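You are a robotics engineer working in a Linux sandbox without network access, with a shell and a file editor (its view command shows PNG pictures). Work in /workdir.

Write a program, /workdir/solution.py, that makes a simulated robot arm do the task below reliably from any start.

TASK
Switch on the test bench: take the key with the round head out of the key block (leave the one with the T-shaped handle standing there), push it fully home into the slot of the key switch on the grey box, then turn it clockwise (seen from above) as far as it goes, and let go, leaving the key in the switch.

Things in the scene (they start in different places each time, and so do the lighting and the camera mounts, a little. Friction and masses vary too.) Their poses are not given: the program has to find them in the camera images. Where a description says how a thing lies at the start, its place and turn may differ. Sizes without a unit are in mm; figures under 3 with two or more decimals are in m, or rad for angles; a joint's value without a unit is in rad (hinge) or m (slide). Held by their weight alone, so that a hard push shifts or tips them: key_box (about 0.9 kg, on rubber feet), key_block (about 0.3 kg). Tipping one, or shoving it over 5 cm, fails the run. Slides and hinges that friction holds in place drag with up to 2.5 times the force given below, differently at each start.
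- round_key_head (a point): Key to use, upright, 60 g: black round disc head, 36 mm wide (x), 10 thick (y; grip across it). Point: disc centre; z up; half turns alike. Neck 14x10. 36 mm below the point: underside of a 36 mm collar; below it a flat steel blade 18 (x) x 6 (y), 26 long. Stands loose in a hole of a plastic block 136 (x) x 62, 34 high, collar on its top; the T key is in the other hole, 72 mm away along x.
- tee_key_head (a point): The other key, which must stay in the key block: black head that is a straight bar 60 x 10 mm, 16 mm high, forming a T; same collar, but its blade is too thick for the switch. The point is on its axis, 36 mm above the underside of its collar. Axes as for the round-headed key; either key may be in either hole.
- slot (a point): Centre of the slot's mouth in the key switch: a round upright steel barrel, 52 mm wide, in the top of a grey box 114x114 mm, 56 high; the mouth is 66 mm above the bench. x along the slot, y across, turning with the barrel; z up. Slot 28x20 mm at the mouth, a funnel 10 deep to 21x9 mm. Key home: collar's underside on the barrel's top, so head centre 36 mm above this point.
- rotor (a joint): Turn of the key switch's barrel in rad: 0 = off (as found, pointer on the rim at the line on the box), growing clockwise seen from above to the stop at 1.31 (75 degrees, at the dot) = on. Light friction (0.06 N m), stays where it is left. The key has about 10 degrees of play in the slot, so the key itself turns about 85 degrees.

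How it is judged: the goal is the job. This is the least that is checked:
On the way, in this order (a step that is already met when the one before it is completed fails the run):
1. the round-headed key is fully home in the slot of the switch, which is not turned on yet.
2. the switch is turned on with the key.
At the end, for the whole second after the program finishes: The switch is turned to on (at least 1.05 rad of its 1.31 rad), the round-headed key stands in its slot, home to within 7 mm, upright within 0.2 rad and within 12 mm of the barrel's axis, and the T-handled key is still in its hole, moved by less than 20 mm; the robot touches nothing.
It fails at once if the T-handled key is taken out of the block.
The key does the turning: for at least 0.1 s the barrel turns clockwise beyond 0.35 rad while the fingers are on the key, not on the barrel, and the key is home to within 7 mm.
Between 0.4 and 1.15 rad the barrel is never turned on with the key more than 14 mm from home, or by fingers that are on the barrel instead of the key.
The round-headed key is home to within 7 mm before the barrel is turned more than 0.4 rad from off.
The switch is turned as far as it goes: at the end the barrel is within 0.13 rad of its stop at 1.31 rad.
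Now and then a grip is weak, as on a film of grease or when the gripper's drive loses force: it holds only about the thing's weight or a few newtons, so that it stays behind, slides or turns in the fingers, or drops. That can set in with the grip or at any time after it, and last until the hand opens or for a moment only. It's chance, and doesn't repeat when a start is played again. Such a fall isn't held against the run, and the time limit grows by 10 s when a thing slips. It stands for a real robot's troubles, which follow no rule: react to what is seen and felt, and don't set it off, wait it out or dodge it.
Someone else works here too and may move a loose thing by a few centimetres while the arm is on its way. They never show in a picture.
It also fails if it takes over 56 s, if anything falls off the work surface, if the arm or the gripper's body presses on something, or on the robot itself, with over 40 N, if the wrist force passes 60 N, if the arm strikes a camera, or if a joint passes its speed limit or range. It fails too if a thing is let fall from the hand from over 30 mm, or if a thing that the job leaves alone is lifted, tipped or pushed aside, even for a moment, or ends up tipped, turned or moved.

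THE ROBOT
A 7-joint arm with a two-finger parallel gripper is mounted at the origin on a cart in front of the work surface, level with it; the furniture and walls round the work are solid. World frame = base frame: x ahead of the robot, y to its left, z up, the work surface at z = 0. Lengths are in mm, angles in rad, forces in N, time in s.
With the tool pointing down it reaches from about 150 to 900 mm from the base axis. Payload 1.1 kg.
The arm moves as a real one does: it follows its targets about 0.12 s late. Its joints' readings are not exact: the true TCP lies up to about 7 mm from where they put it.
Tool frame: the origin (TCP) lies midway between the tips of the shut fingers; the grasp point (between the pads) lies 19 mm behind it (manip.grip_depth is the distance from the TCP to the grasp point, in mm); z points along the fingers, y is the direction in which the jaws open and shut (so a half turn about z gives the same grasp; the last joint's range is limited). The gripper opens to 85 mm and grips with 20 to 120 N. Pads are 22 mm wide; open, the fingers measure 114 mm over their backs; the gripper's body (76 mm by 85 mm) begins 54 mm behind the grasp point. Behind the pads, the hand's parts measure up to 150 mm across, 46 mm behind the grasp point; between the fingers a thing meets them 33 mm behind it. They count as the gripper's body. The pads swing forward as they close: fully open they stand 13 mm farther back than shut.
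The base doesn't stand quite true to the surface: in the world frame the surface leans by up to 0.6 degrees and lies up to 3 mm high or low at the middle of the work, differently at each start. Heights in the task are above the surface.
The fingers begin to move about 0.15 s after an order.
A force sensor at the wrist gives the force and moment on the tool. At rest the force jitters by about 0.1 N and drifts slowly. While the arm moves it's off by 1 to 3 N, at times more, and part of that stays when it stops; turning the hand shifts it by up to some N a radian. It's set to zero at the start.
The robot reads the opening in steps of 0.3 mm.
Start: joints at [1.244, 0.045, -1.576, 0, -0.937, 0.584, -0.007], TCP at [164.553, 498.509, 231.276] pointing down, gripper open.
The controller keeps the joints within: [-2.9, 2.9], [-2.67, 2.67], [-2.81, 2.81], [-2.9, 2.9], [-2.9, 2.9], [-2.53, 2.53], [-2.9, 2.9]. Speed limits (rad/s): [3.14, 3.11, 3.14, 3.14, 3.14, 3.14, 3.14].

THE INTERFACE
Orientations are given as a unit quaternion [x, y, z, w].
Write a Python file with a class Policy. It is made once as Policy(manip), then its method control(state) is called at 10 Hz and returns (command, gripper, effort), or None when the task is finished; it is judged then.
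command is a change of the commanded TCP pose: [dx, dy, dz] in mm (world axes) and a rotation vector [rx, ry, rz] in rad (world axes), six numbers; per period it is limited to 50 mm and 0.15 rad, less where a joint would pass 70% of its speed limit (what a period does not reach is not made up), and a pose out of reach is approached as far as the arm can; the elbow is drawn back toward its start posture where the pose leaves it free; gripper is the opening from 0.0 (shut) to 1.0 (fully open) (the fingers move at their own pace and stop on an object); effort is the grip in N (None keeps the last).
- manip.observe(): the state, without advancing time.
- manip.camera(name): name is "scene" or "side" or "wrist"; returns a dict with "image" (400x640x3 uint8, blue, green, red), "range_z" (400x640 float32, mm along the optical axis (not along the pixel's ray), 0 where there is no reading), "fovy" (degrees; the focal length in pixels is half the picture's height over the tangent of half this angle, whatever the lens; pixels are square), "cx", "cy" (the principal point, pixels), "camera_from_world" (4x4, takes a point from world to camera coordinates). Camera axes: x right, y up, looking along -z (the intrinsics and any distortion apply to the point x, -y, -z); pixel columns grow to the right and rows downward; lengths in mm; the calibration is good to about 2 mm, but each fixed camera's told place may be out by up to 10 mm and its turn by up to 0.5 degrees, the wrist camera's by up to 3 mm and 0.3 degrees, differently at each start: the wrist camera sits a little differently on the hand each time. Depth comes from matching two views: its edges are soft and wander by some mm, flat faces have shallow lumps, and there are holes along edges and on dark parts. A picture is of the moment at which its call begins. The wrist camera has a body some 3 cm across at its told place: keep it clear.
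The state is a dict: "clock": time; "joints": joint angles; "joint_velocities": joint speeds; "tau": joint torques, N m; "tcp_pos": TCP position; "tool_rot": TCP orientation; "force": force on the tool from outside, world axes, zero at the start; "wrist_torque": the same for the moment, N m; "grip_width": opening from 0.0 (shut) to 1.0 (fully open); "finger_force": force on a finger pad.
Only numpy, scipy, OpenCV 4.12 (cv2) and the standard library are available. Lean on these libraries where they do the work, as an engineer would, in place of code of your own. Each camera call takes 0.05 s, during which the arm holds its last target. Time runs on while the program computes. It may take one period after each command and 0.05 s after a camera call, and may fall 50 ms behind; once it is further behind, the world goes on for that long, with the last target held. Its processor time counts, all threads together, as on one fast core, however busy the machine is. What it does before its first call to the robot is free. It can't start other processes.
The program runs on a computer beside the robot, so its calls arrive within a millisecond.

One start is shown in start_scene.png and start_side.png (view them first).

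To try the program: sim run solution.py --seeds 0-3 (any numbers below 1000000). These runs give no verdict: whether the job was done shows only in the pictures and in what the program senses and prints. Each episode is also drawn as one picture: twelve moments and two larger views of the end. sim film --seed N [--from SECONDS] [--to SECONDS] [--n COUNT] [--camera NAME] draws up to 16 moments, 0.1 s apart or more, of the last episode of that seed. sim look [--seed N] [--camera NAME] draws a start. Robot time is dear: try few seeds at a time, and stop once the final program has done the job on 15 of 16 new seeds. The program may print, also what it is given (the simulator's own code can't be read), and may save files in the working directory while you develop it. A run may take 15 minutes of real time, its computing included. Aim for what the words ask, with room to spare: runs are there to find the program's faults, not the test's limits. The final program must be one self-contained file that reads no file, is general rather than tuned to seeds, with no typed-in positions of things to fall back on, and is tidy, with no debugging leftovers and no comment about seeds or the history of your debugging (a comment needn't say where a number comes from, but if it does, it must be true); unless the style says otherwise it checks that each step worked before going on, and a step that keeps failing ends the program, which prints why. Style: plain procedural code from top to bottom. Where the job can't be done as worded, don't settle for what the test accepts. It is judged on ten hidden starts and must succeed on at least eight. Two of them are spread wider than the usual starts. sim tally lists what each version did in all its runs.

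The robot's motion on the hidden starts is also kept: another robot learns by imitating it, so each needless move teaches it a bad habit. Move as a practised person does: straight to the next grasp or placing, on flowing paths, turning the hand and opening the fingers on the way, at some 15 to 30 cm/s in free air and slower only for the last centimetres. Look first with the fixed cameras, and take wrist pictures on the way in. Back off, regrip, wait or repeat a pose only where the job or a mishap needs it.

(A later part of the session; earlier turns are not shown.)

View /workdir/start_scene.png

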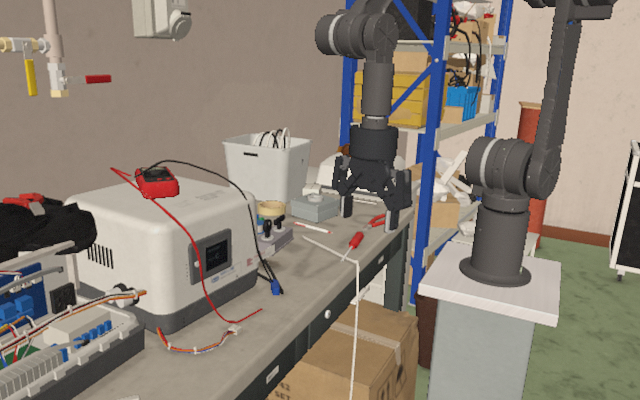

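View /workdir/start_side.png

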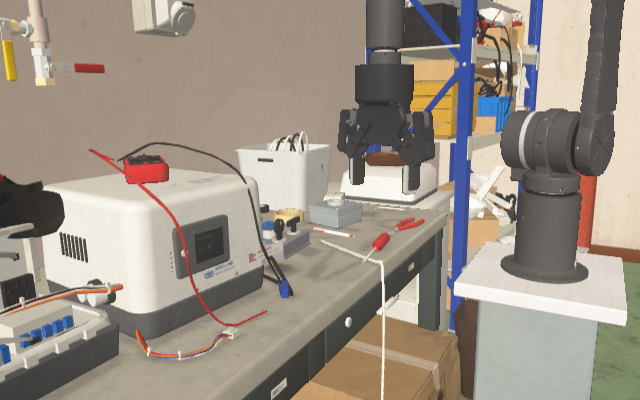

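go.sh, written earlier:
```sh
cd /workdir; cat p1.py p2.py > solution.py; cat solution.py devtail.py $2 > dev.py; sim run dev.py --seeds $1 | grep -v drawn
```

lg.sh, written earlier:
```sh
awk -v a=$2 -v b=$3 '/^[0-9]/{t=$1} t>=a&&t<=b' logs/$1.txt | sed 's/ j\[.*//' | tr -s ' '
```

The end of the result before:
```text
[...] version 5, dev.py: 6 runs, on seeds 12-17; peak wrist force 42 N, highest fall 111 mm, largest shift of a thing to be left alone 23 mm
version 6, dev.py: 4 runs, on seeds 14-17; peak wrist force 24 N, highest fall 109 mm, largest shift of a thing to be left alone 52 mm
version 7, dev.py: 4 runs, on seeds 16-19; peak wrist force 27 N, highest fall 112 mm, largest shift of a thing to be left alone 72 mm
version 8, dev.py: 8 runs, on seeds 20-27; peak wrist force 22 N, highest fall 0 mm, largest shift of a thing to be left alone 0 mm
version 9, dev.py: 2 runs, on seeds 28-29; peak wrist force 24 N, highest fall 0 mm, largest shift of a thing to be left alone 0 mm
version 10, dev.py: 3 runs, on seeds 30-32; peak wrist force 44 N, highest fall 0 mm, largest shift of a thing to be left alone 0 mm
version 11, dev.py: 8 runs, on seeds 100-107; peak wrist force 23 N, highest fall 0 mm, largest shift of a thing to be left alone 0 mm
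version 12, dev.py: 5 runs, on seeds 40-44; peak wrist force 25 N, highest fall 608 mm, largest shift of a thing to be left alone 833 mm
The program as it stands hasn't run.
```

```bash
cd /workdir && sed -n 340,660p solution.py
```

```bash
cd /workdir && cat hk_drop.py; cat go.sh; awk 'length>120' solution.py | wc -l
```

```text
    points = view.points[black & view.solid]
    for centre in distinct(zip(radius[peaks], view.points[peaks]), 20)[:12]:
        patch = points[np.linalg.norm(points - centre, axis=1) < 22]
        if len(patch) < 40:
            continue
        under_face = patch.mean(axis=0) - [0, 0, HEAD_THICKNESS / 2]
        under_crown = patch[patch[:, 2] > patch[:, 2].max() - 5].mean(axis=0) - [0, 0, HEAD_RADIUS - 2]
        for head, turns in ((under_face, LYING_FLAT), (under_crown, ON_EDGE), (under_crown, STANDING)):
            scores = agreement(view, head, turns, 4)
            if scores.max() > 0.3:
                yield scores.max(), head, turns[int(scores.argmax())]


def find_fallen_key(view, known):
    """The round-headed key in any pose, or None; `known` is where it was last seen, if anywhere."""
    raised = view.solid & (view.height > 2.5) & (view.height < 130)
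    points, black = view.points[raised], view.black[raised]
    guesses = [(1, known.head, known.turn)] if known else fallen_key_guesses(view)
    for _, head, turn in sorted(guesses, key=lambda guess: -guess[0])[:3]:
        near = thin(np.flatnonzero(np.linalg.norm(points - head, axis=1) < 75), 4000)
        for band in (7, 3.5):
            coloured = black[near] == ((points[near] - head) @ turn.apply([0, 0, 1]) > 10 - COLLAR)
            on_key = thin(points[near][coloured & (key_distance(points[near], head, turn) < band)], 400)
            if len(on_key) < 60:
                break
            key = fit_key(on_key, head, turn, np.eye(3), np.eye(3))
            head, turn = key.head, key.turn
        else:
            if key.share > 0.75 and agreement(view, head, turn, 2) > 0.55:
                key.support = None
                return key
    return None


def find_held_key(view, seat, above, hanging):
    """The key's present seat in the fingers, or None; only what is above the given height is used.

    The key may have slid and, if it is `hanging` free of the slot, swung.
    """
    x, y, z = cv2.split(view.in_tool)
    near_tips = (abs(x) < 70) & (abs(y) < 45) & (abs(z - 12) < 54)
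    points = thin(view.in_tool[view.solid & near_tips & (view.height > above + 2.5)], 4000)
    points = thin(points[key_distance(points, seat.head, seat.turn) < 30], 400)
    if len(points) < 60:
        return None
    down, few = view.tool.T @ [0, 0, -1] * [1, 0, 1], thin(points, 100)
    slides, swings = (0, -12, -8, -4, 3, 6, 9, 12, 16, 20, 24, 28), (0, -0.2, 0.2, -0.45, 0.45) if hanging else (0,)
    guesses = [(seat.head + slide * down, Rotation.from_euler("y", swing) * seat.turn)
               for slide, swing in product(slides, swings)]
    head, turn = min(guesses, key=lambda guess: np.log1p(key_distance(few, *guess) ** 2).sum())
    axes = [] if not hanging else [0, 1, 2] if seat.by_rim else [1]
    held = fit_key(points, head, turn, np.eye(3)[::2], np.eye(3)[axes])
    held.by_rim = seat.by_rim
    return held if held.share > 0.75 else None


def rim_points(view, level):
    """Where a flat top at the given height is seen to end above something lower."""
    lower, higher = view.valid & (view.height < level - 3), view.valid & (view.height > level + 5)
    return view.points[view.valid & (abs(view.height - level) < 3) & grow(lower, 1) & ~grow(higher, 3)][:, :2]


def darkness(view, centre, radius, angles, level):
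    """How much darker than the rest each of some spots on a circle is; 0 where it cannot be seen."""
    spots = np.array([above_bench(view, centre + radius * heading(angle), level) for angle in angles])
    pixels, _, framed = pixels_of(view, spots)
    shown = framed & ~grow((view.depth > 0) & (view.height > level + 6), 4)[pixels]
    if not shown.any():
        return np.zeros(len(spots))
    grey = view.grey[pixels].astype(float)
    return np.where(shown, 1 - grey / max(np.percentile(grey[shown], 75), 1), 0)


def find_switch(view, known):
    """The slot's mouth and the heading of the switch's off mark, or None.

    The outlines of lid and barrel give the pose to within quarter turns; line and dot settle
    those, their evidence (`lead`) adding up from picture to picture.
    """
    lid = view.points[::2, ::2][(view.solid & (abs(view.height - BOX_TOP) < 3))[::2, ::2]][:, :2]
    barrel = view.points[view.solid & (abs(view.height - MOUTH) < 3)]
    for group in clusters(lid, 5)[:3]:
        centre, sides, angle = cv2.minAreaRect(lid[group])
        top = barrel[np.linalg.norm(barrel[:, :2] - centre, axis=1) < BOX_HALF]
        if len(group) < 300 or min(sides) < 50 or max(sides) > 165 or len(top) < 200:
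            continue
        centre = np.median(top[:, :2], axis=0)
        square, circle = rim_points(view, BOX_TOP), rim_points(view, MOUTH)
        square = thin(square[abs(np.linalg.norm(square - centre, axis=1) - 70) < 30], 300)
        circle = thin(circle[np.linalg.norm(circle - centre, axis=1) < 45], 200)
        if len(square) < 60 or len(circle) < 30:
            continue

        def misfit(guess):
            along_sides = (square - guess[:2]) @ np.c_[heading(guess[2]), heading(guess[2] + np.pi / 2)]
            return np.r_[abs(along_sides).max(axis=1) - BOX_HALF,
                         np.linalg.norm(circle - guess[:2], axis=1) - BARREL_RADIUS]

        guess = [*centre, known.yaw if known else np.radians(angle)]
        for loss in ("soft_l1", "cauchy"):
            guess = least_squares(misfit, guess, loss=loss, x_scale=[1, 1, 0.02], max_nfev=15, ftol=1e-3).x
        close = abs(misfit(guess)) < 2
        on_top = np.linalg.norm(top[:, :2] - guess[:2], axis=1) < BARREL_RADIUS
        if close[:len(square)].mean() < 0.75 or close[len(square):].sum() < 30 or on_top.sum() < 100:
            continue

        quarters = guess[2] + np.arange(4) * np.pi / 2
        marks = darkness(view, guess[:2], MARK_RADIUS, np.r_[quarters, quarters - STOP], BOX_TOP)
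        votes = marks.clip(0).reshape(2, 4).sum(axis=0)
        if known:
            votes += known.lead * (np.cos(quarters - known.yaw) > 0.7)
        lead = np.diff(np.sort(votes))[-1]
        if lead > 0.3:
            return SimpleNamespace(mouth=np.r_[guess[:2], np.median(top[on_top, 2])],
                                   yaw=wrap(quarters[votes.argmax()]), lead=lead)
    return None


def pointer_angle(view, switch):
    """How far the barrel's pointer stands clockwise from the off mark, or None if it is hidden."""
    angles = np.arange(-0.2, STOP + 0.3, 0.01)
    dark = darkness(view, switch.mouth[:2], POINTER_RADIUS, switch.yaw - angles, MOUTH) > 0.25
    return np.median(angles[dark]) if 5 < dark.sum() < 30 else None


def find_key(bot, view, known):
    """The round-headed key in the block or, once it has been handled, wherever it has got to."""
    key = find_standing_key(view, BLOCK_TOP)
    if key or not bot.handled:
        return key
    bot.switch = find_switch(view, bot.switch) or bot.switch
    key = find_standing_key(view, MOUTH)
    if key and bot.switch and np.linalg.norm(key.head[:2] - bot.switch.mouth[:2]) < 8:
        return key
    return (known and find_fallen_key(view, known)) or find_fallen_key(view, None)


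# ---------------------------------------------------------------- choosing poses

def lowest_clear(pose, width, points, margin):
    """The lowest TCP height at which the hand, placed and turned like this, stays over the points."""
    spheres = np.vstack([BODY, *((FINGER + [0, width / 2, 0, 0]) * [1, side, 1, 1] for side in (-1, 1))])
    centres = hand_turn(pose).apply(spheres[:, :3]) + [*pose[:2], 0]
    inside = (spheres[:, 3:] + margin) ** 2 - cdist(centres[:, :2], points[:, :2], "sqeuclidean")
    sphere, point = np.nonzero(inside > 0)
    return np.max(points[point, 2] + np.sqrt(inside[sphere, point]) - centres[sphere, 2], initial=-np.inf)


def within_range(path):
    """Whether the arm's reach and its last joint allow these hand poses, passed through in order."""
    x, y, z = hand_turn(path).as_matrix().transpose(2, 0, 1)[:, :, :2]
    wrist = path[:, :2] - WRIST_LENGTH * z
    last_joint = np.unwrap(np.arctan2(np.sum(wrist * y, axis=1), np.sum(wrist * x, axis=1)))
    return abs(last_joint[1:]).max() < WRIST_RANGE and WRIST_REACH[0] < np.linalg.norm(wrist[-1]) < WRIST_REACH[1]


def choose_pose(bot, poses, further=0.0):
    """The pose that takes least turning while leaving room for wrist and camera, and its cost.

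    `further` is the yaw through which the hand is to turn on from there.
    """
    options = []
    for pose, lap in product(poses, (-1, 0, 1)):
        pose = pose + [0, 0, 0, lap * 2 * np.pi, 0, 0]
        if abs(pose[3] - bot.pose[3]) > 2 * np.pi:
            continue
        onward = np.linspace(pose, pose + [0, 0, 0, further, 0, 0], 4 if further else 1)
        cost = np.linalg.norm((pose - bot.pose)[3:])
        if not within_range(np.vstack([np.linspace(bot.pose, pose, 8), onward])):
            cost += 100
        else:
            overlap = max(lowest_clear(each, OPENING, bot.obstacles, 25) for each in onward) - pose[2]
            cost += 10 + overlap / 5 if overlap > 0 else 0
        options.append((pose, cost))
    return min(options, key=lambda option: option[1])


def grip_for_standing_key(bot, key):
    """The seat for a grip from above across the head's faces, with the better of two hand headings."""
    seat = SimpleNamespace(head=np.array([0, 0, -bot.manip.grip_depth - 1.5]),
                           turn=Rotation.from_euler("x", np.pi), by_rim=False)
    poses = [hand_pose_for(seat, key.head, key.turn * upright(half)) for half in (0, np.pi)]
    further = -turn_left(bot, key.turn) if key.support == MOUTH else 0
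    return seat, choose_pose(bot, poses, further)[0]


def grip_for_fallen_key(bot, view, key):
    """A seat from which the key can be stood up, with room for the hand where it lies, or None.

    The hand leans over the head and grips it across the faces or, if it lies flat, across the rim.
    """
    distance = np.linalg.norm(view.points[..., :2] - key.head[:2], axis=2)
    points = view.points[view.solid & (view.height > 3) & (view.height < 300) & (distance < 350)]
    points = points[key_distance(points, key.head, key.turn) > 4]
    close = np.linalg.norm(points[:, :2] - key.head[:2], axis=1) < 50
    bench = [above_bench(view, key.head[:2] + xy, 0.5) for xy in np.mgrid[-45:46:3, -45:46:3].reshape(2, -1).T]
    around = np.vstack([thin(points[close], 1500), thin(points[~close], 1500), bench])

    options = []
    for quarter, lean, skew in product(range(4), np.radians([0, 20, 40, 55, 62, 70]), (0, -0.3, 0.3, -0.6, 0.6)):
        by_rim = quarter % 2 == 1
        in_key = Rotation.from_euler("y", skew) * Rotation.from_euler("ZYX", [quarter * np.pi / 2, -lean, np.pi])
        hand = key.turn * in_key
        rise_x, rise_y, rise_z = hand.as_matrix()[2]
        if rise_z > -0.55 or abs(rise_y) > 0.3 or skew and not by_rim:
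            continue
        seat = SimpleNamespace(head=np.array([np.clip(-12 * rise_x, -6, 6), 0, -bot.manip.grip_depth]),
                               turn=in_key.inv(), by_rim=by_rim)
        for _ in range(4):      # draw the hand back along its axis until it is clear
            pose = hand_pose_for(seat, key.head, key.turn)
            overlap = max(lowest_clear(pose, gripped_width(seat), around, 1),
                          lowest_clear(pose, RIM_OPENING, around, 1)) - pose[2]
            if overlap < 0.3 or seat.head[2] > 0:
                break
            seat.head[2] -= overlap / rise_z
        turning = choose_pose(bot, [pose])[1]
        if overlap < 0.3 and seat.head[2] < -2 and turning < 10:
            options.append((0.1 * turning + abs(skew) + 1.3 * lean + tilt_of(hand) - 6 / seat.head[2], seat))
    return min(options, key=lambda option: option[0], default=(0, None))[1]


def gripped_width(seat):
    return 2 * HEAD_RADIUS if seat.by_rim else HEAD_THICKNESS


def turn_left(bot, turn):
    """How far the hand has yet to turn a key that it holds like this in the slot."""
    return wrap(yaw_of(turn) - bot.switch.yaw + STOP + LOST_MOTION - 0.8, np.pi) + 0.8


def next_place(bot, places, head, complaint):
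    """The next place to look for a thing; one is struck off when `head` has got over it."""
    at_rest = np.linalg.norm(bot.velocity[:3]) < 20 and np.linalg.norm(bot.velocity[3:]) < 0.4
    if places and at_rest and np.linalg.norm(places[0] - head[:2]) < 3:
        places.pop(0)
    if not places:
        raise Failure(complaint)
    return places[0]


# ---------------------------------------------------------------- moving and feeling

def move(bot, velocity):
    """Move the commanded pose at this velocity for one period."""
    before = bot.pose
    bot.velocity = np.array(velocity, float)
    bot.pose = before + bot.velocity * PERIOD
    bot.drifted |= abs(bot.pose[4:]).max() > 0.25 and abs(bot.velocity[4:]).max() > 0.7
    turn = hand_turn(bot.pose) * hand_turn(before).inv()
    bot.state = yield [*(bot.pose - before)[:3], *turn.as_rotvec()], bot.opening / FULL_OPENING, GRIP_FORCE


def ease(bot, velocity):
    """Move for one period at a velocity as near to this one as gentle acceleration allows."""
    change = np.array(velocity, float) - bot.velocity
    for part, limit in ((change[:2], ACCELERATION), (change[2:3], ACCELERATION), (change[3:], TURN_ACCELERATION)):
        part *= min(1, 1.3 * limit * PERIOD / (np.linalg.norm(part) + 1e-9))
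    yield from move(bot, bot.velocity + change)


def true_up(bot, goal):
    """Once over the goal after a wide tilt, stop and take the pose from the arm.

    Joint speed limits can cut such a motion short, and what is lost is not made up.
    """
    if bot.drifted and misalignment(bot, goal) < 3 and abs(bot.velocity[2]) < 30:
        for _ in range(3):
            yield from move(bot, np.zeros(6))
        angles = Rotation.from_quat(bot.state["tool_rot"]).as_euler("ZYX") - [0, 0, np.pi]
        bot.pose = np.r_[bot.state["tcp_pos"], bot.pose[3:] + wrap(angles - bot.pose[3:])]
        bot.drifted = False


def braking_speed(distance, deceleration, end_speed=0.0):
    """The speed from which one can still slow down within the distance."""
    half_step = deceleration * PERIOD / 2
    speed = np.sqrt((half_step + end_speed) ** 2 + 2 * deceleration * abs(distance)) - half_step
    return min(speed, abs(distance) / PERIOD + end_speed)


def misalignment(bot, goal):
    """About how far the fingers are from standing straight over their place in the goal pose."""
    gap = goal - bot.pose
    return np.linalg.norm(gap[:2]) + 40 * abs(gap[3:]).sum()


def swoop_velocity(bot, goal, hover=0.0, ready=True, end_speed=0.0):
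    """Velocity along a curve that ends straight down on the goal.

    The hand stays `hover` above the goal until it is lined up and `ready`, and over all tall things.
    """
    gap = goal - bot.pose
    across = np.linalg.norm(gap[:2])
    waiting = np.clip((misalignment(bot, goal) - 3) / 8, 0, 1) if ready and not bot.drifted else 1
    ahead = [bot.pose + gap * min(1, distance / (across + 1e-9)) for distance in (0, 40, 80, 120)]
    margin = min(10 + misalignment(bot, goal) / 2, 30)
    floor = max(goal[2] + hover * waiting, *(lowest_clear(pose, OPENING, bot.obstacles, margin) for pose in ahead))

    direction = gap[:3] * [1, 1, 0.3]
    turning_time = max(abs(gap[3:]) / TURN_RATES) + 1e-9
    pace = np.clip(across / turning_time, SPEED / 2, SPEED) if across > 11 else SPEED
    speed = min(pace, braking_speed(np.linalg.norm(gap[:3]), ACCELERATION, end_speed))
    velocity = direction * speed / (np.linalg.norm(direction) + 1e-9)
    velocity[:2] *= min(1, braking_speed(across, ACCELERATION) / (np.linalg.norm(velocity[:2]) + 1e-9))
    spare = bot.pose[2] - floor
    if floor > goal[2] + 1 or spare < -2:
        velocity[2] = max(velocity[2], -np.sign(spare) * min(braking_speed(spare, ACCELERATION), 0.7 * SPEED))

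    time_left = max(0.6 * across / SPEED, PERIOD)
    rates = np.sign(gap[3:]) * [min(limit, abs(angle) / time_left, braking_speed(angle, TURN_ACCELERATION))
                                for angle, limit in zip(gap[3:], TURN_RATES)]
    return np.r_[velocity, rates]


def rise_first(velocity, share):
    """The velocity with all but its vertical part cut down to a share between 0 and 1."""
    share = np.clip(share, 0, 1)
    return velocity * [share, share, 1, share, share, share]


def grip_width(bot):
```

```text
_D={}
def _hook(s,st,r,nm):
    import random
    if 'carry_to_slot' in nm and 'done' not in _D:
        _D['n']=_D.get('n',0)+1
        _D.setdefault('at',int(abs(s.bot.camera_shift[0])*1e4)%9+7)
        if _D['n']>=_D['at']:
            _D['k']=_D.get('k',0)+1
            if _D['k']==1: print('forced drop at',st['clock'],st['tcp_pos'])
            if _D['k']>=3: _D['done']=1
            return r[0],0.15,r[2]
    return r
cd /workdir; cat solution.py devtail.py $2 > dev.py; sim run dev.py --seeds $1 | grep -v drawn
0
```

```bash
cd /workdir && sim run solution.py --seeds 200-215; sim tally | tail -3
```

```text
seed 200: ran (11.5 s)
  peaks (forces smoothed over 0.04 s; joint_speed as a share of its limit): {'wrist_N': 21.07, 'joint_speed': 0.33}
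  printed:
    The switch is on.
seed 201: ran (11.95 s)
  peaks (forces smoothed over 0.04 s; joint_speed as a share of its limit): {'wrist_N': 19.37, 'joint_speed': 0.51}
  printed:
    The switch is on.
seed 202: ran (11.55 s)
  peaks (forces smoothed over 0.04 s; joint_speed as a share of its limit): {'wrist_N': 19.25, 'joint_speed': 0.4}
  printed:
    The switch is on.
seed 203: ran (11.25 s)
  peaks (forces smoothed over 0.04 s; joint_speed as a share of its limit): {'wrist_N': 23.08, 'joint_speed': 0.33}; upsets: ['key_box was moved 23 mm at 5.0 s']
  printed:
    The switch is on.
seed 204: ran (11.7 s)
  peaks (forces smoothed over 0.04 s; joint_speed as a share of its limit): {'wrist_N': 23.57, 'joint_speed': 0.33}
  printed:
    The switch is on.
seed 205: ran (11.85 s)
  peaks (forces smoothed over 0.04 s; joint_speed as a share of its limit): {'wrist_N': 20.68, 'joint_speed': 0.33}; upsets: ['key_box was moved 21 mm at 5.7 s']
  printed:
    The switch is on.
seed 206: ran (12.4 s)
  peaks (forces smoothed over 0.04 s; joint_speed as a share of its limit): {'wrist_N': 20.68, 'joint_speed': 0.55}; upsets: ['key_box was moved 22 mm at 6.4 s']
  printed:
    The switch is on.
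seed 207: ran (12.05 s)
  peaks (forces smoothed over 0.04 s; joint_speed as a share of its limit): {'wrist_N': 21.75, 'joint_speed': 0.41}; upsets: ['key_box was moved 16 mm at 5.3 s']
  printed:
    The switch is on.
seed 208: ran (11.2 s)
  peaks (forces smoothed over 0.04 s; joint_speed as a share of its limit): {'wrist_N': 21.49, 'joint_speed': 0.44}
  printed:
    The switch is on.
seed 209: ran (11.9 s)
  peaks (forces smoothed over 0.04 s; joint_speed as a share of its limit): {'wrist_N': 24.08, 'joint_speed': 0.52}
  printed:
    The switch is on.
seed 210: ran (11.8 s)
  peaks (forces smoothed over 0.04 s; joint_speed as a share of its limit): {'wrist_N': 20.4, 'joint_speed': 0.51}; upsets: ['key_box was moved 23 mm at 5.6 s']
  printed:
    The switch is on.
seed 211: ran (11.85 s)
  peaks (forces smoothed over 0.04 s; joint_speed as a share of its limit): {'wrist_N': 20.31, 'joint_speed': 0.53}; upsets: ['key_box was moved 22 mm at 5.8 s']
  printed:
    The switch is on.
seed 212: ran (11.7 s)
  peaks (forces smoothed over 0.04 s; joint_speed as a share of its limit): {'wrist_N': 14.27, 'joint_speed': 0.33}
  printed:
    The switch is on.
seed 213: ran (11.5 s)
  peaks (forces smoothed over 0.04 s; joint_speed as a share of its limit): {'wrist_N': 23.86, 'joint_speed': 0.33}
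  printed:
    The switch is on.
seed 214: ran (11.3 s)
  peaks (forces smoothed over 0.04 s; joint_speed as a share of its limit): {'wrist_N': 18.83, 'joint_speed': 0.33}; upsets: ['key_box was moved 24 mm at 5.0 s']
  printed:
    The switch is on.
seed 215: ran (10.5 s)
  peaks (forces smoothed over 0.04 s; joint_speed as a share of its limit): {'wrist_N': 19.18, 'joint_speed': 0.33}; upsets: ['key_box was moved 25 mm at 2.6 s']
  printed:
    The switch is on.
seed 200 drawn, picture: /workdir/pics/film_80_200.png
seed 201 drawn, picture: /workdir/pics/film_80_201.png
seed 202 drawn, picture: /workdir/pics/film_80_202.png
seed 203 drawn, picture: /workdir/pics/film_80_203.png
seed 204 drawn, picture: /workdir/pics/film_80_204.png
seed 205 drawn, picture: /workdir/pics/film_80_205.png
seed 206 drawn, picture: /workdir/pics/film_80_206.png
seed 207 drawn, picture: /workdir/pics/film_80_207.png
seed 208 drawn, picture: /workdir/pics/film_80_208.png
seed 209 drawn, picture: /workdir/pics/film_80_209.png
seed 210 drawn, picture: /workdir/pics/film_80_210.png
seed 211 drawn, picture: /workdir/pics/film_80_211.png
seed 212 drawn, picture: /workdir/pics/film_80_212.png
seed 213 drawn, picture: /workdir/pics/film_80_213.png
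seed 214 drawn, picture: /workdir/pics/film_80_214.png
seed 215 drawn, picture: /workdir/pics/film_80_215.png
16 run
version 11, dev.py: 8 runs, on seeds 100-107; peak wrist force 23 N, highest fall 0 mm, largest shift of a thing to be left alone 0 mm
version 12, dev.py: 5 runs, on seeds 40-44; peak wrist force 25 N, highest fall 608 mm, largest shift of a thing to be left alone 833 mm
version 13, solution.py as it stands: 16 runs, on seeds 200-215; peak wrist force 24 N, highest fall 0 mm, largest shift of a thing to be left alone 0 mm
```

View /workdir/pics/film_80_206.png

```bash
cd /workdir && python3 -c "
import cv2;print(cv2.imread('pics/film_80_206.png').shape)"
```

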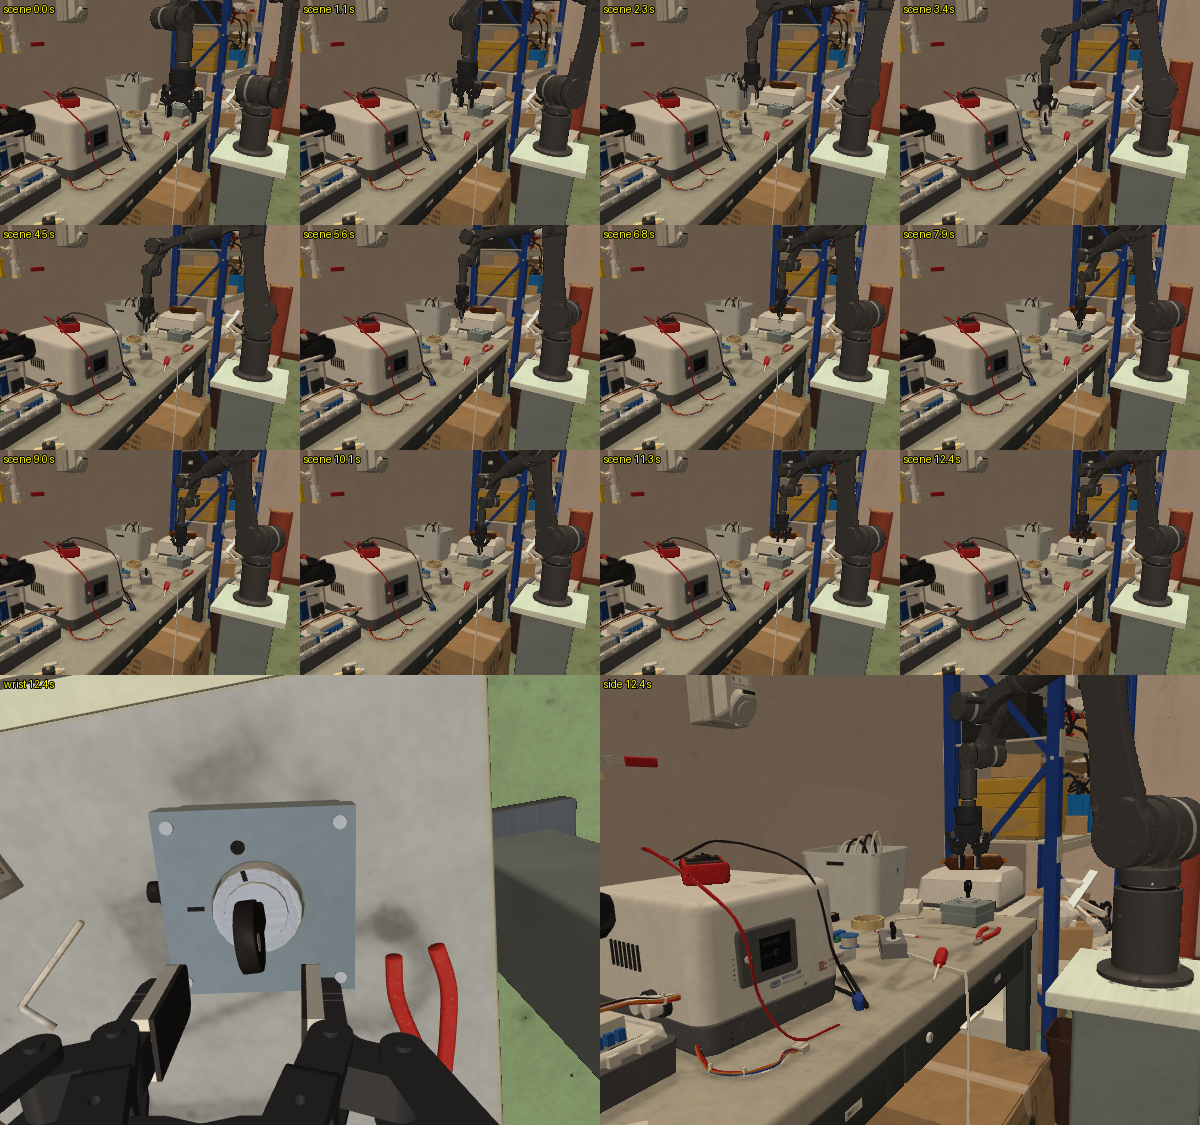

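```text
(1125, 1200, 3)
```

```bash
cd /workdir && python3 -c "
import cv2,numpy as np
ims=[cv2.imread(f'pics/film_80_{s}.png') for s in range(200,216)]
for name,sl in (('w',np.s_[745:1045,100:440]),('s',np.s_[800:1030,780:1120])):
    t=[cv2.putText(i[sl].copy(),str(200+k),(4,16),0,.55,(0,255,255),2) for k,i in enumerate(ims)]
    cv2.imwrite(f'/tmp/end_{name}.png',np.vstack([np.hstack(t[r*4:r*4+4]) for r in range(4)]))
"
```

View /tmp/end_w.png

View /tmp/end_s.png

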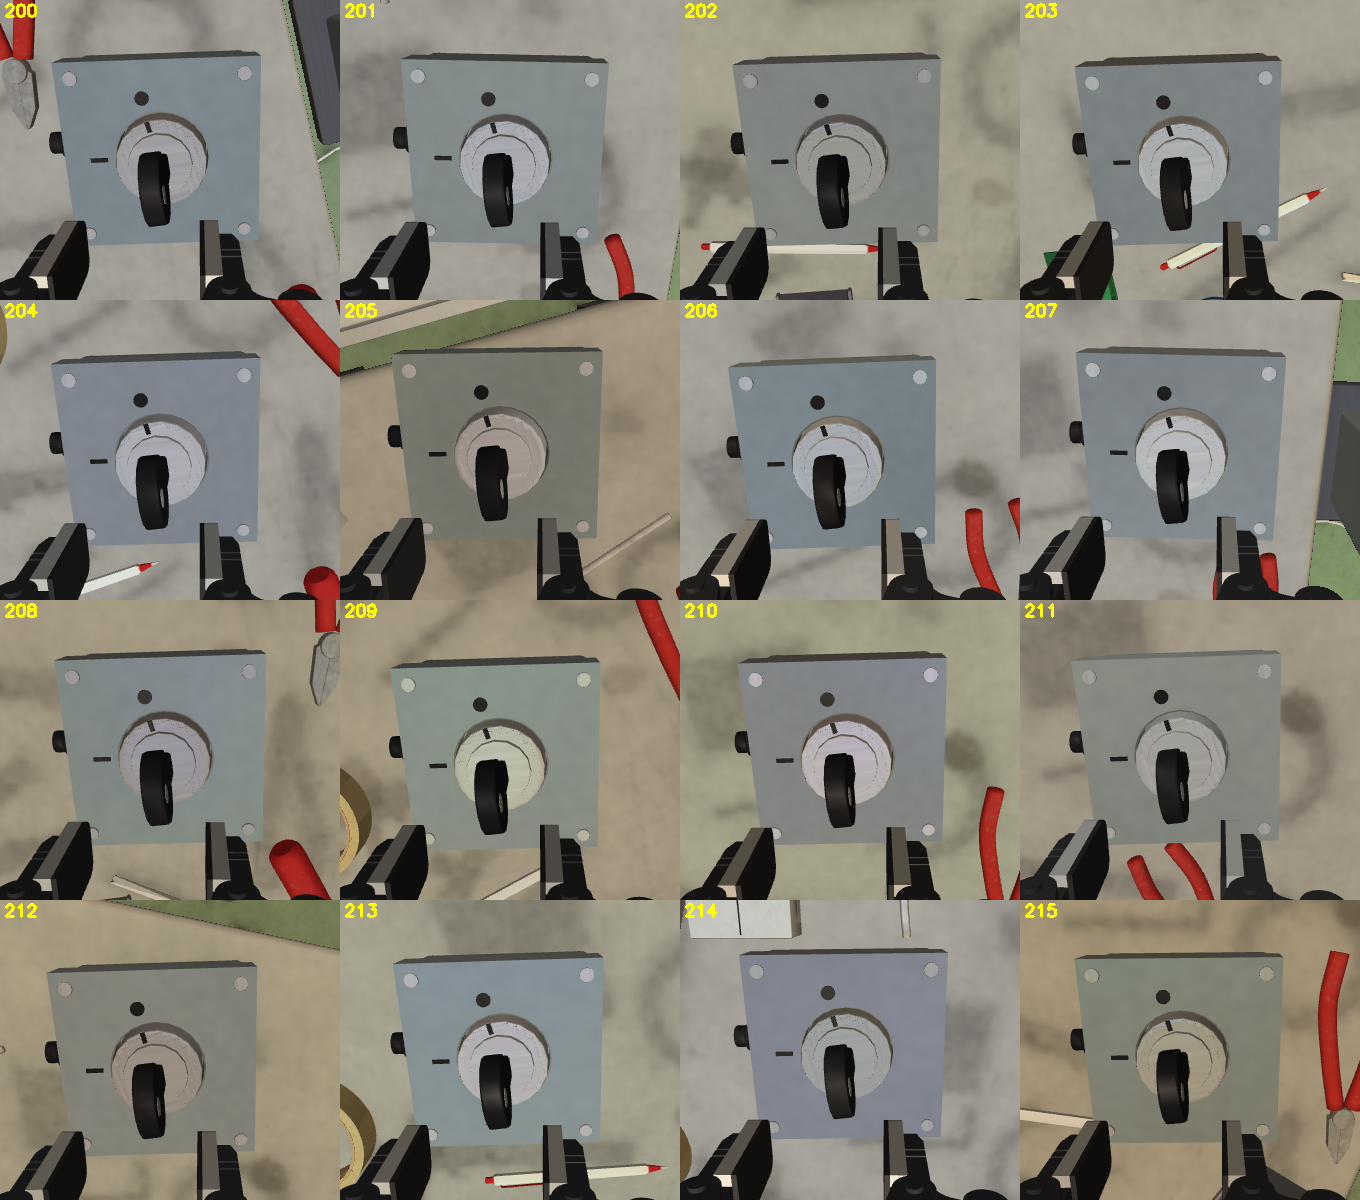

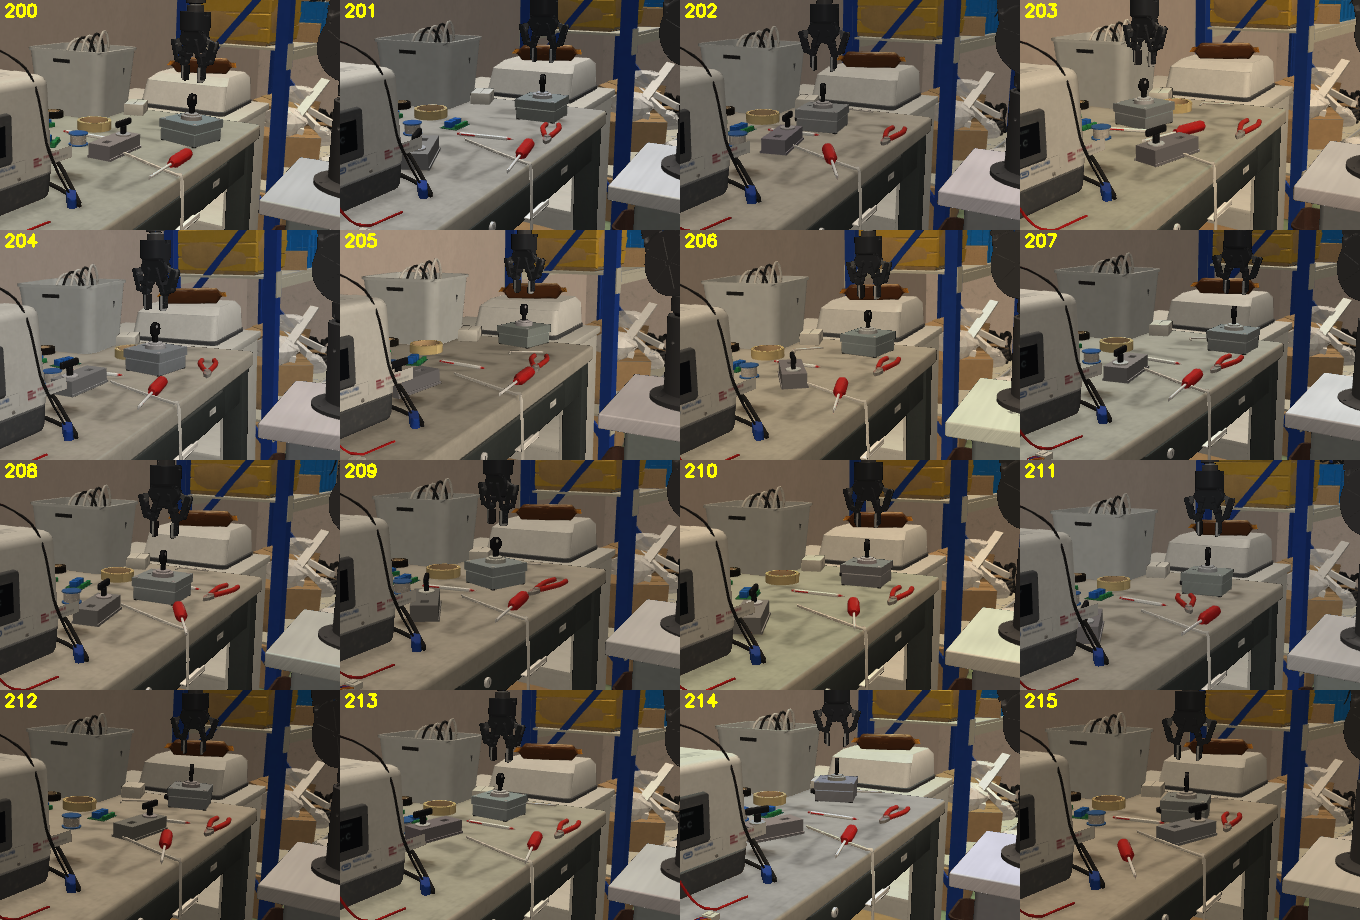

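```bash
cd /workdir && rm -rf d e old logs __pycache__ dev.py devtail.py dump.py ex.py go.sh lg.sh hk_*.py plot.py t1.py t2.py t3.py u.py v.py; ls; sim tally | tail -1
```

```text
pics
solution.py
start_scene.png
start_side.png
version 13, solution.py as it stands: 16 runs, on seeds 200-215; peak wrist force 24 N, highest fall 0 mm, largest shift of a thing to be left alone 0 mm
```

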